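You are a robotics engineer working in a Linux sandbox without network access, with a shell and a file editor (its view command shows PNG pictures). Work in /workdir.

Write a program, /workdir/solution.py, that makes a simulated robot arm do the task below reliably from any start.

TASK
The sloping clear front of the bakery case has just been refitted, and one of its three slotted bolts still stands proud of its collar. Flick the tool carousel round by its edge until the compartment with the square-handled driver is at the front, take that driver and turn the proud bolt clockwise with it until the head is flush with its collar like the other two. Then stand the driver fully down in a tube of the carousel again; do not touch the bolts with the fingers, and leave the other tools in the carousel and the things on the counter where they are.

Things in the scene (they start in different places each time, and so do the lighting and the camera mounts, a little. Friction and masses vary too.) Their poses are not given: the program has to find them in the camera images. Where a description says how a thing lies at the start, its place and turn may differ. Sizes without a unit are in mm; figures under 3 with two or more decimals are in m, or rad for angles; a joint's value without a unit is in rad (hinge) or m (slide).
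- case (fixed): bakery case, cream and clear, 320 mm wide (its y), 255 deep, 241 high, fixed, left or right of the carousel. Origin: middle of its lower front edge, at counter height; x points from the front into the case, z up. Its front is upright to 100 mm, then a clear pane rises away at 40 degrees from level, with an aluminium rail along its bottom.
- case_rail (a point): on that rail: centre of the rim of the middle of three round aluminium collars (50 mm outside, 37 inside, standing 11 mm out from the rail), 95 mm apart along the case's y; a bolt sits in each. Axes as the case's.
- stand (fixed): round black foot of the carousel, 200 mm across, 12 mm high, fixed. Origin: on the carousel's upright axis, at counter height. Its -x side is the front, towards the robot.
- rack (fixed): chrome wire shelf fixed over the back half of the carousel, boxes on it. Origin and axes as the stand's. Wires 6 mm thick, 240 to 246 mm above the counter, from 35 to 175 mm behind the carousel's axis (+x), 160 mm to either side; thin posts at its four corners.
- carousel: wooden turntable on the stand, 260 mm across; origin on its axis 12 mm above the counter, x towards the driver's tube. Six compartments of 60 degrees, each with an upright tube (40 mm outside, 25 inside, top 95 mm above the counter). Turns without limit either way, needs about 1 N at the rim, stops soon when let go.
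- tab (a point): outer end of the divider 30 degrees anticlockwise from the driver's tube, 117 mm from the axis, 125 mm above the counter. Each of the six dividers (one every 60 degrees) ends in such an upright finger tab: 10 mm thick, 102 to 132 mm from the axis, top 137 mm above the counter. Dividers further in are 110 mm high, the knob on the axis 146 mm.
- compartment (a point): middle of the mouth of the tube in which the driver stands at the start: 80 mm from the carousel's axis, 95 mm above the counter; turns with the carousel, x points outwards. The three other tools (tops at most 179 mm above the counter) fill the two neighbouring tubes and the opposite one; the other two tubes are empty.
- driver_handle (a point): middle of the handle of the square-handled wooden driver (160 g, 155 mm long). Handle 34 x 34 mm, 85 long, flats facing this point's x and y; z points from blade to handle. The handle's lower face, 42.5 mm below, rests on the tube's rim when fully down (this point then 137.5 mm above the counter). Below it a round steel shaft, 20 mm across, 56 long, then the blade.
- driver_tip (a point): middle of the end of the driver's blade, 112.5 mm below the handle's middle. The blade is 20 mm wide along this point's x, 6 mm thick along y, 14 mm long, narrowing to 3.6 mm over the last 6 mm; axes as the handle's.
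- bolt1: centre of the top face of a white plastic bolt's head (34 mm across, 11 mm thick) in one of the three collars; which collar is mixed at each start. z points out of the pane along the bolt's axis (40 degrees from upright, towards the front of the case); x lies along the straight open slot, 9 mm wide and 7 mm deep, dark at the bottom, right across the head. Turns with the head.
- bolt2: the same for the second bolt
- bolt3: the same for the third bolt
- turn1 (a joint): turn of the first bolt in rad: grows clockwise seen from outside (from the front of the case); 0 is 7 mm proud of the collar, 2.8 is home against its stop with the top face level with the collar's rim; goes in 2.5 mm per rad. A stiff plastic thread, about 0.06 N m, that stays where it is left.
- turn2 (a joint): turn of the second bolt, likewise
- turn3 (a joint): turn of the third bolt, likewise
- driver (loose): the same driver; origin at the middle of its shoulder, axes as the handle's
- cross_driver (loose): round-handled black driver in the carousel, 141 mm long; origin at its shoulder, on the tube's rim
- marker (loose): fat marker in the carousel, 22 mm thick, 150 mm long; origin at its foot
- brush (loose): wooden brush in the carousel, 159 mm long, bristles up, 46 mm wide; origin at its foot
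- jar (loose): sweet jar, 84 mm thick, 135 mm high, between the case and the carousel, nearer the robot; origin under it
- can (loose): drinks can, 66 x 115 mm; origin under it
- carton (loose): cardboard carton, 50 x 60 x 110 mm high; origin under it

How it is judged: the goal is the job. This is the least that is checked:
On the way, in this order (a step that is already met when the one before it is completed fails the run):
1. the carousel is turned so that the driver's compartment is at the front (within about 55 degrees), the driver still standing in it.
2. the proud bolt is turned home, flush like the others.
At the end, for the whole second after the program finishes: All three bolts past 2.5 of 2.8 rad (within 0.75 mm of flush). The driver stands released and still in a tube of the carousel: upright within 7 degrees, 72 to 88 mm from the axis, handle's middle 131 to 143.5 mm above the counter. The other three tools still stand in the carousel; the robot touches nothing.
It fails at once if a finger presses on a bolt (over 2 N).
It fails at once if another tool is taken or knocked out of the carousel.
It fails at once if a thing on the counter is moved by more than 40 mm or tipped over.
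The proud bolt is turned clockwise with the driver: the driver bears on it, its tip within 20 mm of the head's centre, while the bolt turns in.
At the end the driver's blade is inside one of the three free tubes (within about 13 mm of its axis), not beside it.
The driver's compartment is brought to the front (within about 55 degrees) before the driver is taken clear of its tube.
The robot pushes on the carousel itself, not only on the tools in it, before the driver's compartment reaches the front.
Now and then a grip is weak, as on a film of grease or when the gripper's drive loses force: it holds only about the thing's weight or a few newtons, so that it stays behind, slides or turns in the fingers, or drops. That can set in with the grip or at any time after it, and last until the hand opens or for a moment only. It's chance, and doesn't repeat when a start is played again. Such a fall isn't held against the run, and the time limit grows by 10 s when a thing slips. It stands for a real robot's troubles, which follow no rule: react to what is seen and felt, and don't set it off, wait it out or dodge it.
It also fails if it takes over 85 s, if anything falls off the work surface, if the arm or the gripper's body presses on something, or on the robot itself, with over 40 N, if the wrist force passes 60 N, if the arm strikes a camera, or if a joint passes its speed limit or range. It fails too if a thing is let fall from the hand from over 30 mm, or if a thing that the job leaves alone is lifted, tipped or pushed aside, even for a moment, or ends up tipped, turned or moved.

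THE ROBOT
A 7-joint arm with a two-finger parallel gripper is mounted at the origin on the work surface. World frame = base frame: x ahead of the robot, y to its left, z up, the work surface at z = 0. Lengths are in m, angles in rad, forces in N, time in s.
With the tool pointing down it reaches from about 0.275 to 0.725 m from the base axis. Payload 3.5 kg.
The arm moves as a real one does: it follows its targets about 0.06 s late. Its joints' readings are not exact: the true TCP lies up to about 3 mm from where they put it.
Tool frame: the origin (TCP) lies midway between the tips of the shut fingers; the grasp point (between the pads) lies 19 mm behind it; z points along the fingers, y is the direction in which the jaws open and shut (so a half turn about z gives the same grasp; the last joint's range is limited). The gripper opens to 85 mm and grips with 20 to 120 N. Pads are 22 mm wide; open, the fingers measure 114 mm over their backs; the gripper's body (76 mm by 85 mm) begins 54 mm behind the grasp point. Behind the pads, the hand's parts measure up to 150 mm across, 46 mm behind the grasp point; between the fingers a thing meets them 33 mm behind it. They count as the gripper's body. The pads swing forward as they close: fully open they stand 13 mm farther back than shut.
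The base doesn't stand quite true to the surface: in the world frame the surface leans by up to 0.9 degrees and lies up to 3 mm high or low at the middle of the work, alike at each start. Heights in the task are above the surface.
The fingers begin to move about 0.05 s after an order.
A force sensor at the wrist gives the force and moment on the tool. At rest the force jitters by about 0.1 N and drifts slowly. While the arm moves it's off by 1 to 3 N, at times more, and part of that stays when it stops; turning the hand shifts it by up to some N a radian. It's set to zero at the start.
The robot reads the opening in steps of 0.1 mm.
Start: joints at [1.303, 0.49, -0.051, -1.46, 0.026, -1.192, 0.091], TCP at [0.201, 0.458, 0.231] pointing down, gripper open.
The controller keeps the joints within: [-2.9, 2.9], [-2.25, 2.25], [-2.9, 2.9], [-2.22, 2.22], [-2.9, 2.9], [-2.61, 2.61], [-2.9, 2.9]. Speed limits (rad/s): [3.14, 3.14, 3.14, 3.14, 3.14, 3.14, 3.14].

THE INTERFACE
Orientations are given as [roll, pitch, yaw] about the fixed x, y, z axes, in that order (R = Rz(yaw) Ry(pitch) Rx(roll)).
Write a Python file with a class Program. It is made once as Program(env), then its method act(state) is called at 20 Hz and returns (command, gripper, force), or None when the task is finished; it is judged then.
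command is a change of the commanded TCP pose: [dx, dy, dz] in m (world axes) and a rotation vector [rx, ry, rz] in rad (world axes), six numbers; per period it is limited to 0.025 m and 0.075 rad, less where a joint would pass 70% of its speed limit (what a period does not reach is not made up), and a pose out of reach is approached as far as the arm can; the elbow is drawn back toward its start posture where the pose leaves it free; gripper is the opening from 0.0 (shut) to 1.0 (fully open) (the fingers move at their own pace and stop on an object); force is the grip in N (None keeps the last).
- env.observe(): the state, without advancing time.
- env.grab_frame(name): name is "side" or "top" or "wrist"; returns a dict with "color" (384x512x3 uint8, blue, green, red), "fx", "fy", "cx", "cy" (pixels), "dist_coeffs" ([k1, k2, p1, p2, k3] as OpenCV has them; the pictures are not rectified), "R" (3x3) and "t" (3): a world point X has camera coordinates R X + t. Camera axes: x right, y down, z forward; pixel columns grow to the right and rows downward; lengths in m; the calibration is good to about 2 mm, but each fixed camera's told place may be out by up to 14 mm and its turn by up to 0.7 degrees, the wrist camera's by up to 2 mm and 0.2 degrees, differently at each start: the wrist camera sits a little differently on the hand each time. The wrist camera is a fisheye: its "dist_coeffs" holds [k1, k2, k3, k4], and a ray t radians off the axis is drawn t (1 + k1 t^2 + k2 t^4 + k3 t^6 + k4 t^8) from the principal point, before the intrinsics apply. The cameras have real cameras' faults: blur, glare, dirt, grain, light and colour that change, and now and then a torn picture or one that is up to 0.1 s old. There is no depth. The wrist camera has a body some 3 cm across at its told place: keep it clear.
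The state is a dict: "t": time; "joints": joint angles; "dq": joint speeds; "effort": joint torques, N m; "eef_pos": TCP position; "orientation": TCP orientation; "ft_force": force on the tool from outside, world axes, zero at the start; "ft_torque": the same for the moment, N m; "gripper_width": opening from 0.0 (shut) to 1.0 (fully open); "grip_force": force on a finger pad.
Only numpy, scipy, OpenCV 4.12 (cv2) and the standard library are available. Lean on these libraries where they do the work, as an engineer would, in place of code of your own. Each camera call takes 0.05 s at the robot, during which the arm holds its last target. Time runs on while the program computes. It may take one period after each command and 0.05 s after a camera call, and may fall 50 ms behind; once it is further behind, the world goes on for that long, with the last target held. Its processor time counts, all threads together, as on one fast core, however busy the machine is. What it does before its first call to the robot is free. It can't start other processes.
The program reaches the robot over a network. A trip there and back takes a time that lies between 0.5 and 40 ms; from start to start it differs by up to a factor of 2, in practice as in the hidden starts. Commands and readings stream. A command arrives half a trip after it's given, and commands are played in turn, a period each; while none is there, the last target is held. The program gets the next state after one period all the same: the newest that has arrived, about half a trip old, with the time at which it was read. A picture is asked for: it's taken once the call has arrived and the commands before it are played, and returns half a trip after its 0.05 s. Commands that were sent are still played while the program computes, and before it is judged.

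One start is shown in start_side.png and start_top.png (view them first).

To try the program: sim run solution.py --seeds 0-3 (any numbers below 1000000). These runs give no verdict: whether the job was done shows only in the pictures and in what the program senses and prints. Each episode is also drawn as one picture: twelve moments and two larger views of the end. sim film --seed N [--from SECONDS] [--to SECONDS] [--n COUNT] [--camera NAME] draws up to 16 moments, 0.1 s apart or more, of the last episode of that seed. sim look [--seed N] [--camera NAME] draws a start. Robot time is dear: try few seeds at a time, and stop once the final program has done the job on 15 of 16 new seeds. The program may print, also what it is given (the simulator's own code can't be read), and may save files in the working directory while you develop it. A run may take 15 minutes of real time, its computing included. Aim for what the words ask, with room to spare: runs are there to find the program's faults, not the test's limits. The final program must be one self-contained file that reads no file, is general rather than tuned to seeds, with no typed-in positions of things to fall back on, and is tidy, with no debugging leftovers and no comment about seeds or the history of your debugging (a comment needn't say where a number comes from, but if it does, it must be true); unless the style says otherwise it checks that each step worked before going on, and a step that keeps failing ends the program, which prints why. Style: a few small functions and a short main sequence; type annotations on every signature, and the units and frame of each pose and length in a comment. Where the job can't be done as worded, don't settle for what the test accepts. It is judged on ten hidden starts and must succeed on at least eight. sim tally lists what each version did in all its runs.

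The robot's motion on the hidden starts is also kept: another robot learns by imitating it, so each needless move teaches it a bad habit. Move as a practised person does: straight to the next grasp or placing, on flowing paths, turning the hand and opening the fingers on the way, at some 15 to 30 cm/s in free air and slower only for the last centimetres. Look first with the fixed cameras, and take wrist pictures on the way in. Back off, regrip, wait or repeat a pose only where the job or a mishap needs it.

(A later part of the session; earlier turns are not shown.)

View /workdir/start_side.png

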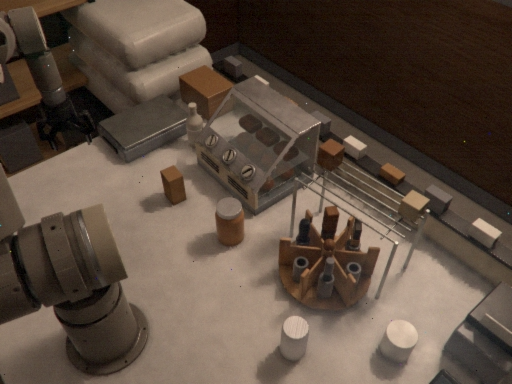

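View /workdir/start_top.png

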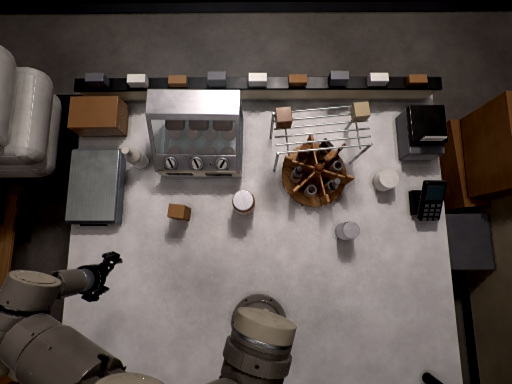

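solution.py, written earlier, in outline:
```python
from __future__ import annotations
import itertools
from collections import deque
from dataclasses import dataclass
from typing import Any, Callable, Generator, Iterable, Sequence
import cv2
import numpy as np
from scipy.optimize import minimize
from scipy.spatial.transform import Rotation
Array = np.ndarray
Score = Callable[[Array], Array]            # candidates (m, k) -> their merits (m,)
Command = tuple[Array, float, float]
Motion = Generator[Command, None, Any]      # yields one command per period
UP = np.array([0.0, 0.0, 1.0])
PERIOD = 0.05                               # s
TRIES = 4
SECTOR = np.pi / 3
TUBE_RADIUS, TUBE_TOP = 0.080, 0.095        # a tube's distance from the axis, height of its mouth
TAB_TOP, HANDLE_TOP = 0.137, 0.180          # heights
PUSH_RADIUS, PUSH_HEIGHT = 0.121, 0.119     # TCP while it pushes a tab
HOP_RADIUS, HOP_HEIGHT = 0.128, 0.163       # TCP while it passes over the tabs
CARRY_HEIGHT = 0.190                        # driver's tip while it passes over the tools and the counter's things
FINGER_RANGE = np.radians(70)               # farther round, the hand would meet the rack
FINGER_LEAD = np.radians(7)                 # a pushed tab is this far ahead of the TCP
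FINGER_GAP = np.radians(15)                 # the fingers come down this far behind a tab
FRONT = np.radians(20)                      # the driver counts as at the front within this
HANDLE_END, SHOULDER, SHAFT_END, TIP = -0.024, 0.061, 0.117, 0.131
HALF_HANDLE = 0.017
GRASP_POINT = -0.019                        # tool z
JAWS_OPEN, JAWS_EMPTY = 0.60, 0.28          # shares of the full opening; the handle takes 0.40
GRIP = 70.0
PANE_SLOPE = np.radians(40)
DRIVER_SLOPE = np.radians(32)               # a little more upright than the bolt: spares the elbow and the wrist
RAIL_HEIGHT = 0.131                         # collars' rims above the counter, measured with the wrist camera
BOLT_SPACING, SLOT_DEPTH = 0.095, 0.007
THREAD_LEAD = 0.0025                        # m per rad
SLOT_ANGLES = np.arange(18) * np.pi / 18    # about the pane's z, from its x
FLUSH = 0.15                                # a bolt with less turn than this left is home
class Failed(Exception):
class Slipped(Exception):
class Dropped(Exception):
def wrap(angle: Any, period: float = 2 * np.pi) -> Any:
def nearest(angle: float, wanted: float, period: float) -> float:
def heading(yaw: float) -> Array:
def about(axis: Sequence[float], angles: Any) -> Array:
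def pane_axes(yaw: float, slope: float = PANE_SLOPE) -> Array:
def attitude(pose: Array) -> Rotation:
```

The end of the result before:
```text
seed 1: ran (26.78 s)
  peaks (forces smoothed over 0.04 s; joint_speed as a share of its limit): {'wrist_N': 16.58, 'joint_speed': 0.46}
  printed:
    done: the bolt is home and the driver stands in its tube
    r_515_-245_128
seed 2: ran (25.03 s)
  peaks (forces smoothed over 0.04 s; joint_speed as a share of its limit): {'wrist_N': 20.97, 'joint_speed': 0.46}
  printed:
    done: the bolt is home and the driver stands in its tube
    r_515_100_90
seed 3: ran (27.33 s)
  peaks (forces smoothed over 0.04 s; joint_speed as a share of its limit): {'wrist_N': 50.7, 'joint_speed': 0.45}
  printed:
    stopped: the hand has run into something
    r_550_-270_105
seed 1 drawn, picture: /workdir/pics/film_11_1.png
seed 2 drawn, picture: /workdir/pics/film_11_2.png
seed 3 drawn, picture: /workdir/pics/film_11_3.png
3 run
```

```bash
cd /workdir; cat > show.py <<'E'
import sys,pickle,glob
from solution import *
np.set_printoptions(precision=1,suppress=True,linewidth=220)
L=pickle.load(open(glob.glob(f'data/{sys.argv[1]}*')[0],'rb'))
if len(sys.argv)==2:
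    ev=[];last=None
    for st,c,h,tag,e,j in L['ticks']:
        k=tag.split('/'); k='/'.join(k[:2]) if len(k)>2 else k[0]
        if k!=last: ev.append((st['t'],f'== {k} q={np.round(st["joints"],1)} hold={None if h is None else h*1e3}'))
        last=k
    for t,n,r in L['calls']:
        if n=='polish': continue
        if n=='fit_bolt': r=f"{r['rail']*1e3} {r['index']} slot {r['slot']:.2f} home {r['home']:.2f}"
        elif isinstance(r,tuple): r=f'{r[0]*1e3} {r[1]}'
        elif isinstance(r,np.ndarray): r=r*1e3
        ev.append((t+1e-3,f'   {n} {r}'))
    for t,s in sorted(ev,key=lambda e:e[0]): print(f'{t:.2f}',s)
else:
    a,b=map(float,sys.argv[2:4]); k=int(sys.argv[4]) if len(sys.argv)>4 else 1
    for st,c,h,tag,e,j in [x for x in L['ticks'] if a<=x[0]['t']<=b][::k]:
        z=Rotation.from_euler('xyz',st['orientation']).apply(UP)
        print(f"{st['t']:.2f}",tag[-18:],c[:3]*1e3,f'{c[5]:.2f}',(st['eef_pos']-c[:3])*1e3,'F',st['ft_force'],f"Fz {st['ft_force']@z:.1f} Tz {st['ft_torque']@z:.2f}",'T',st['ft_torque']*10,f"{st['gripper_width']*85:.1f} {st['grip_force']:.0f}")
E
for r in r_515_-245 r_515_100 r_550_-270; do python3 show.py $r; echo; done; python3 show.py r_550_-270 24.5 28
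```

View /workdir/pics/film_11_3.png

```text
0.06 == approach_carousel q=[ 1.3  0.5 -0.  -1.5  0.  -1.2  0.1] hold=None
0.06    spot_carousel [ 515. -245.    0.    0.]
0.06    odd_one_out 1
3.23 == flick/arc q=[-0.2  0.5 -0.4 -1.6  0.2 -1.1 -0.7] hold=None
3.23    fit_fingertips [-0.7 -2.5  0. ]
3.23    fit_carousel [ 533.3 -267.5   -8.4  411.5]
3.23    face_driver [ 533.3 -267.5   -8.4 5647.5]
3.23    fit_rack_yaw 0.12
3.23    fit_handle [ 597.6 -316.1   -8.4 6032.8] True
4.30 == flick q=[-0.6  0.7  0.  -1.3 -0.  -1.2 -1.5] hold=None
4.60 == flick/arc q=[-0.6  0.8  0.1 -1.2 -0.1 -1.2 -1.7] hold=None
6.50 == flick q=[-0.   0.8 -0.4 -1.5  0.4 -0.9  0.3] hold=None
7.00 == take_driver q=[ 0.   0.7 -0.4 -1.5  0.3 -1.   0.5] hold=None
8.80    fit_carousel [ 532.7 -268.2   -7.1 3455.3]
8.80    fit_handle [ 457.7 -294.2   -7.1 3917.3] True
10.37    find_hold [ -1.2 -29.1] 1.0766700506210327
10.78 == drive_bolt q=[-0.5  0.6  0.  -1.3 -0.  -1.3 -1.2] hold=[ -1.1 -29.5]
11.98    find_hold [ -2.9 -18.3] 0.9819923639297485
13.40 == drive_bolt/turn_bolt q=[ 0.7  0.1  0.1 -2.1 -0.7 -0.6 -1.3] hold=[ -1.6 -20.6]
13.40    fit_bolt [563.9 194.8 133.9 -11. ] 1 slot 2.65 home 0.38
13.40    find_hold [ -1.7 -14.4] 1.133521318435669
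15.03 == drive_bolt q=[ 0.8  0.3 -0.2 -2.1 -0.7 -0.4 -1.4] hold=[ -1.6 -20.6]
17.82 == drive_bolt/turn_bolt q=[ 1.2  0.7 -0.8 -1.8  0.3 -0.4  0.3] hold=[ -1.6 -20.6]
18.12 == drive_bolt q=[ 1.2  0.7 -0.8 -1.8  0.3 -0.4  0.4] hold=[ -1.6 -20.6]
18.88 == put_back q=[ 1.5  0.6 -0.9 -1.9  0.2 -0.4  0.4] hold=[ -1.6 -13.7]
18.88    fit_bolt [563.4 195.  134.3  -7.6] 1 slot 0.34 home 0.36
18.88    find_hold [ -1.6 -11.8] 0.7771203517913818
21.64    fit_carousel [ 532.4 -267.8   -7.6 3471.1]
21.64    find_hold [  -2.8 -104.8] 1.0075091123580933
24.91 == settle q=[-0.4  0.7 -0.1 -1.4  0.1 -1.1 -0.7] hold=None
25.41 ==  q=[-0.4  0.6 -0.  -1.4  0.  -1.2 -0.7] hold=None
25.41    fit_carousel [ 532.6 -268.2   -7.2 3489.1]
25.41    fit_handle [ 458.3 -296.8   -7.2 3242.6] True

0.06 == approach_carousel q=[ 1.3  0.5 -0.  -1.5  0.  -1.2  0.1] hold=None
0.06    spot_carousel [515. 100.   0.   0.]
0.06    odd_one_out 1
2.02 == flick/arc q=[ 0.8  0.4 -0.4 -1.8  0.2 -1.   0.3] hold=None
2.03    fit_fingertips [-0.7 -0.7  0. ]
2.03    fit_carousel [ 509.2   99.1   -3.7 -189.2]
2.03    face_driver [509.2  99.1  -3.7 858. ]
2.03    fit_rack_yaw -0.09
2.03    fit_handle [561.7 158.6  -3.7 591. ] True
2.90 == flick q=[ 0.8  0.6 -0.4 -1.6  0.3 -1.   1. ] hold=None
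3.20 == flick/arc q=[ 0.8  0.7 -0.4 -1.5  0.3 -1.   1.3] hold=None
4.95 == flick q=[ 0.1  0.5  0.  -1.9 -0.  -0.8 -0.7] hold=None
5.45 == take_driver q=[ 0.1  0.4  0.  -1.8 -0.  -0.9 -0.9] hold=None
7.15    fit_carousel [ 508.5   99.5   -3.  2839.9]
7.15    fit_handle [ 432.7  122.2   -3.  2626.4] True
8.72    find_hold [ -1.5 -28.2] 0.6885157823562622
9.13 == drive_bolt q=[ 0.5  0.4 -0.2 -1.6  0.1 -1.2  0.8] hold=[-1.2 26.3]
10.18    find_hold [ -1.6 -21.5] 0.9347225427627563
11.50 == drive_bolt/turn_bolt q=[-0.6  0.3 -0.2 -1.7  0.6 -0.7 -0.5] hold=[ -1.8 -19. ]
11.50    fit_bolt [ 550.6 -334.   130.3  -96.6] 1 slot 2.77 home 0.34
11.50    find_hold [ -2.  -13.3] 0.9190716743469238
13.32 == drive_bolt q=[-0.7  0.4 -0.  -1.7  0.6 -0.6 -0.6] hold=[ -1.8 -19. ]
16.18 == drive_bolt/turn_bolt q=[-0.5  0.6 -0.3 -1.5  0.7 -0.7  2. ] hold=[ -1.8 -19. ]
16.48 == drive_bolt q=[-0.5  0.5 -0.3 -1.6  0.7 -0.7  1.9] hold=[ -1.8 -19. ]
17.23 == put_back q=[-0.5  0.4 -0.3 -1.6  0.6 -0.8  2. ] hold=[ -1.4 -19.7]
17.23    fit_bolt [ 550.1 -331.1  128.2 -115.2] 1 slot 0.42 home 0.34
17.23    find_hold [ -1.1 -22.9] 0.9052141904830933
19.89    fit_carousel [ 508.4   99.3   -2.5 2842.4]
19.89    find_hold [ -1.2 -16. ] 0.7926851511001587
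23.16 == settle q=[ 0.5  0.5 -0.1 -1.7  0.  -0.9  1.4] hold=None
23.66 ==  q=[ 0.5  0.4 -0.1 -1.7  0.  -1.   1.4] hold=None
23.66    fit_carousel [ 508.4   99.6   -1.9 2840.8]
23.66    fit_handle [ 433.1  120.4   -1.9 2147.8] True

0.06 == approach_carousel q=[ 1.3  0.5 -0.  -1.5  0.  -1.2  0.1] hold=None
0.06    spot_carousel [ 550. -270.    0.    0.]
0.06    odd_one_out 1
3.33 == flick/arc q=[-0.3  0.6 -0.3 -1.5  0.2 -1.1 -0.7] hold=None
3.33    fit_fingertips [ 0. -1.  0.]
3.33    fit_carousel [ 554.9 -262.    -7.4 -414. ]
3.33    face_driver [ 554.9 -262.    -7.4 -414. ]
3.33    fit_rack_yaw 0.010000000000000009
3.33    fit_handle [ 628.2 -294.    -7.4 1873.6] True
3.75 == flick q=[-0.3  0.6 -0.3 -1.5  0.2 -1.1 -0.8] hold=None
4.05 == flick/arc q=[-0.4  0.7 -0.1 -1.4  0.1 -1.  -0.9] hold=None
5.40 == flick q=[-0.   0.8 -0.4 -1.4  0.3 -1.   0.5] hold=None
5.50 == flick/arc q=[ 0.   0.8 -0.4 -1.4  0.3 -1.   0.6] hold=None
6.50 == flick q=[-0.2  0.6 -0.2 -1.6  0.1 -1.  -0.1] hold=None
6.80 == flick/arc q=[-0.4  0.6 -0.1 -1.6  0.1 -1.  -0.4] hold=None
7.80 == flick q=[-0.1  0.7 -0.3 -1.5  0.2 -0.9  0.5] hold=None
8.30 == take_driver q=[-0.   0.7 -0.3 -1.4  0.2 -1.   0.8] hold=None
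9.25    fit_carousel [  555.   -262.2    -7.8 -2938.3]
9.25    fit_handle [  475.9  -281.6    -7.8 -3711. ] True
10.82    find_hold [ -2.4 -36.6] 1.034558892250061
11.24 == drive_bolt q=[-0.4  0.6 -0.  -1.3  0.  -1.3  0.1] hold=[ -2.3 -36.2]
12.79    find_hold [-2.2 -0.2] 1.1902482509613037
14.26 == drive_bolt/turn_bolt q=[ 0.6  0.1  0.  -2.1 -0.7 -0.5 -1.2] hold=[-2.4  1.8]
14.26    fit_bolt [575.9 173.  134.7 -68.5] 1 slot 2.49 home 0.32
14.26    find_hold [-0.7 -5. ] 1.049161434173584
15.78 == drive_bolt q=[ 0.8  0.4 -0.2 -2.1 -0.8 -0.4 -1.1] hold=[-2.4  1.8]
18.43 == drive_bolt/turn_bolt q=[ 1.1  0.7 -0.7 -1.8  0.2 -0.4  0.5] hold=[-2.4  1.8]
18.73 == drive_bolt q=[ 1.1  0.7 -0.7 -1.8  0.2 -0.4  0.5] hold=[-2.4  1.8]
19.48 == put_back q=[ 1.4  0.6 -0.8 -1.8  0.1 -0.5  0.6] hold=[-2.7  0.1]
19.48    fit_bolt [575.3 173.5 134.2 -65.6] 1 slot 0.30 home 0.34
19.48    find_hold [ -5.3 -63.5] 1.0876834392547607
22.15    fit_carousel [  553.7  -263.4   -12.  -2934. ]
22.15    find_hold [ -4.5 -70. ] 1.133374571800232
26.02 ==  q=[-0.4  0.6 -0.  -1.3  0.  -1.2 -0.5] hold=[-4.7 -0.4]

24.52 put_back/feel [ 474.9 -278.1  195.4] 0.08 [-3.2 -1.5 -2.5] F [-0.6 -2.3  4.8] Fz -4.8 Tz -0.01 T [-4.9  2.9  0.1] 33.1 70
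24.57 put_back/feel [ 475.9 -277.5  195.2] 0.08 [-3.7 -0.8 -2.2] F [-0.5 -0.3 -0.5] Fz 0.5 Tz 0.00 T [-0.9  0.7 -0. ] 33.1 69
24.62 put_back/feel [ 476.5 -277.   194.6] 0.08 [-3.2  0.  -1.3] F [ 0.4  0.2 -1.8] Fz 1.8 Tz 0.00 T [ 0.3  0.  -0. ] 33.1 69
24.67 put_back/feel [ 476.8 -276.8  193.7] 0.08 [-2.1  0.2 -0. ] F [ 0.6 -0.5 -2. ] Fz 2.0 Tz 0.00 T [-0.1 -0.1 -0. ] 33.1 69
24.72 put_back/feel [ 476.9 -276.8  192.7] 0.08 [-1.2  0.3  1.3] F [ 0.6 -0.7 -1.8] Fz 1.8 Tz -0.00 T [-0.3 -0.4  0. ] 33.1 69
24.77 put_back/feel [ 476.9 -276.8  191.7] 0.08 [-0.8  0.6  2.2] F [-0.2 -0.3 -2.2] Fz 2.2 Tz -0.00 T [0.2 0.3 0. ] 33.1 69
24.82 put_back/feel [ 476.9 -276.8  190.7] 0.08 [0.2 0.3 2.9] F [ 0.1  0.2 -2.3] Fz 2.3 Tz -0.01 T [0.1 0.  0.1] 33.1 69
24.87 put_back/feel [ 476.9 -276.8  189.7] 0.08 [ 1.2 -0.1  3.7] F [ 0.5 -0.4 -1.5] Fz 1.5 Tz 0.01 T [-0.5 -0.2 -0.1] 33.1 70
24.92 put_back/feel [ 476.9 -276.8  188.7] 0.08 [ 1.5 -0.1  3.7] F [0.5 0.1 9.4] Fz -9.4 Tz 0.02 T [ 1.3 -0.6 -0.2] 33.1 71
24.97 put_back/feel [ 476.9 -276.8  187.7] 0.08 [ 1.7 -0.2  4.4] F [ 0.1  1.1 13.9] Fz -13.9 Tz 0.03 T [ 2.7  1.8 -0.2] 33.1 71
25.02 put_back/feel [ 476.9 -276.8  186.7] 0.08 [ 1.9 -0.4  5.1] F [-0.   1.5 21.7] Fz -21.7 Tz 0.01 T [ 2.7  4.  -0.1] 33.1 72
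25.07 put_back/feel [ 476.9 -276.8  185.7] 0.08 [ 2.  -0.9  5.9] F [-0.2  0.9 25.5] Fz -25.5 Tz 0.00 T [ 1.4  5.8 -0. ] 33.1 73
25.12 put_back/move [ 476.9 -276.8  188.8] 0.08 [ 2.2 -1.4  2.6] F [-0.5  0.9 31.5] Fz -31.5 Tz 0.00 T [ 0.5  7.2 -0.1] 33.1 73
25.17 put_back/move [ 476.9 -276.8  189.3] 0.08 [ 2.3 -2.   1.9] F [-0.  -0.1 36.1] Fz -36.1 Tz 0.01 T [-1.4  6.8 -0.2] 33.1 74
25.22 put_back/feel [ 476.8 -276.9  190.2] 0.08 [ 2.2 -2.   0.9] F [ 1.8 -1.  33.2] Fz -33.1 Tz -0.02 T [-4.2  1.9  0.2] 33.1 74
25.27 put_back/feel [ 476.7 -277.2  191.7] 0.08 [ 2.  -1.3 -0.4] F [ 3.1 -1.5 29.1] Fz -29.1 Tz -0.04 T [-5.1 -3.9  0.3] 33.1 73
25.32 put_back/feel [ 476.3 -278.   193.3] 0.08 [ 2.3  0.3 -2. ] F [ 3.2 -1.8 27.3] Fz -27.2 Tz -0.02 T [-5.1 -5.   0.2] 33.1 73
25.37 put_back/feel [ 475.7 -279.3  194.6] 0.08 [ 2.5  2.3 -3.1] F [ 4.5 -1.  20.4] Fz -20.4 Tz -0.01 T [-2.8 -8.8  0.1] 33.1 73
25.42 put_back/feel [ 475.1 -280.6  195.3] 0.08 [ 2.7  4.2 -3.5] F [ 5.1 -0.  11.4] Fz -11.4 Tz -0.01 T [ -1.2 -13.5   0.1] 33.1 71
25.47 put_back/feel [ 474.5 -281.8  195.2] 0.08 [ 2.1  5.3 -2.9] F [3.4 0.3 8.2] Fz -8.2 Tz -0.00 T [ 0.1 -7.7 -0. ] 33.1 71
25.52 put_back/feel [ 474.1 -282.7  194.6] 0.08 [ 1.   5.2 -1.9] F [1.8 0.9 5. ] Fz -5.0 Tz 0.01 T [ 3.4 -4.9 -0.2] 33.1 70
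25.57 put_back/feel [ 473.9 -283.   193.7] 0.08 [ 0.1  4.1 -1. ] F [1.8 1.7 6.6] Fz -6.6 Tz 0.03 T [ 5.4 -4.1 -0.3] 33.1 71
25.62 put_back/feel [ 473.9 -283.1  192.7] 0.08 [-0.3  2.9  0. ] F [2.7 0.4 6.4] Fz -6.4 Tz 0.01 T [ 3.9 -6.5 -0.2] 33.1 71
25.67 put_back/feel [ 473.9 -283.1  191.7] 0.08 [-0.2  2.   1. ] F [1.7 0.6 7.2] Fz -7.2 Tz 0.01 T [ 4.5 -3.6 -0.1] 33.1 71
25.72 put_back/feel [ 473.9 -283.1  190.7] 0.08 [0.1 1.3 1.9] F [ 0.7  0.1 10.8] Fz -10.8 Tz 0.03 T [ 2.6  0.3 -0.3] 33.1 71
25.77 put_back/feel [ 473.9 -283.1  189.7] 0.08 [0.3 0.7 2.8] F [ 0.4  0.8 15.1] Fz -15.1 Tz -0.00 T [2.8 1.7 0. ] 33.1 71
25.82 put_back/feel [ 473.9 -283.1  188.7] 0.08 [0.5 0.1 3.7] F [ 0.4  0.7 20.4] Fz -20.4 Tz 0.01 T [ 2.5  3.6 -0.1] 33.1 72
25.87 put_back/feel [ 473.9 -283.1  187.7] 0.08 [ 0.7 -0.5  4.6] F [-0.2 -0.1 25.6] Fz -25.6 Tz 0.00 T [ 1.9  5.  -0. ] 33.1 73
25.92 put_back/feel [ 473.9 -283.1  186.7] 0.08 [ 0.8 -1.2  5.5] F [-0.6  0.3 30.5] Fz -30.5 Tz -0.01 T [0.9 6.6 0. ] 33.1 73
25.97 put_back/feel [ 473.9 -283.1  185.7] 0.08 [ 1.  -1.7  6.4] F [-0.4  0.3 35. ] Fz -35.0 Tz -0.01 T [0.4 8.3 0. ] 33.1 74
26.02  [ 473.9 -283.1  185.7] 0.08 [ 1.3 -2.3  6.3] F [-1.4  0.4 42.7] Fz -42.7 Tz -0.02 T [-0.4 10.2  0.1] 33.1 75
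```

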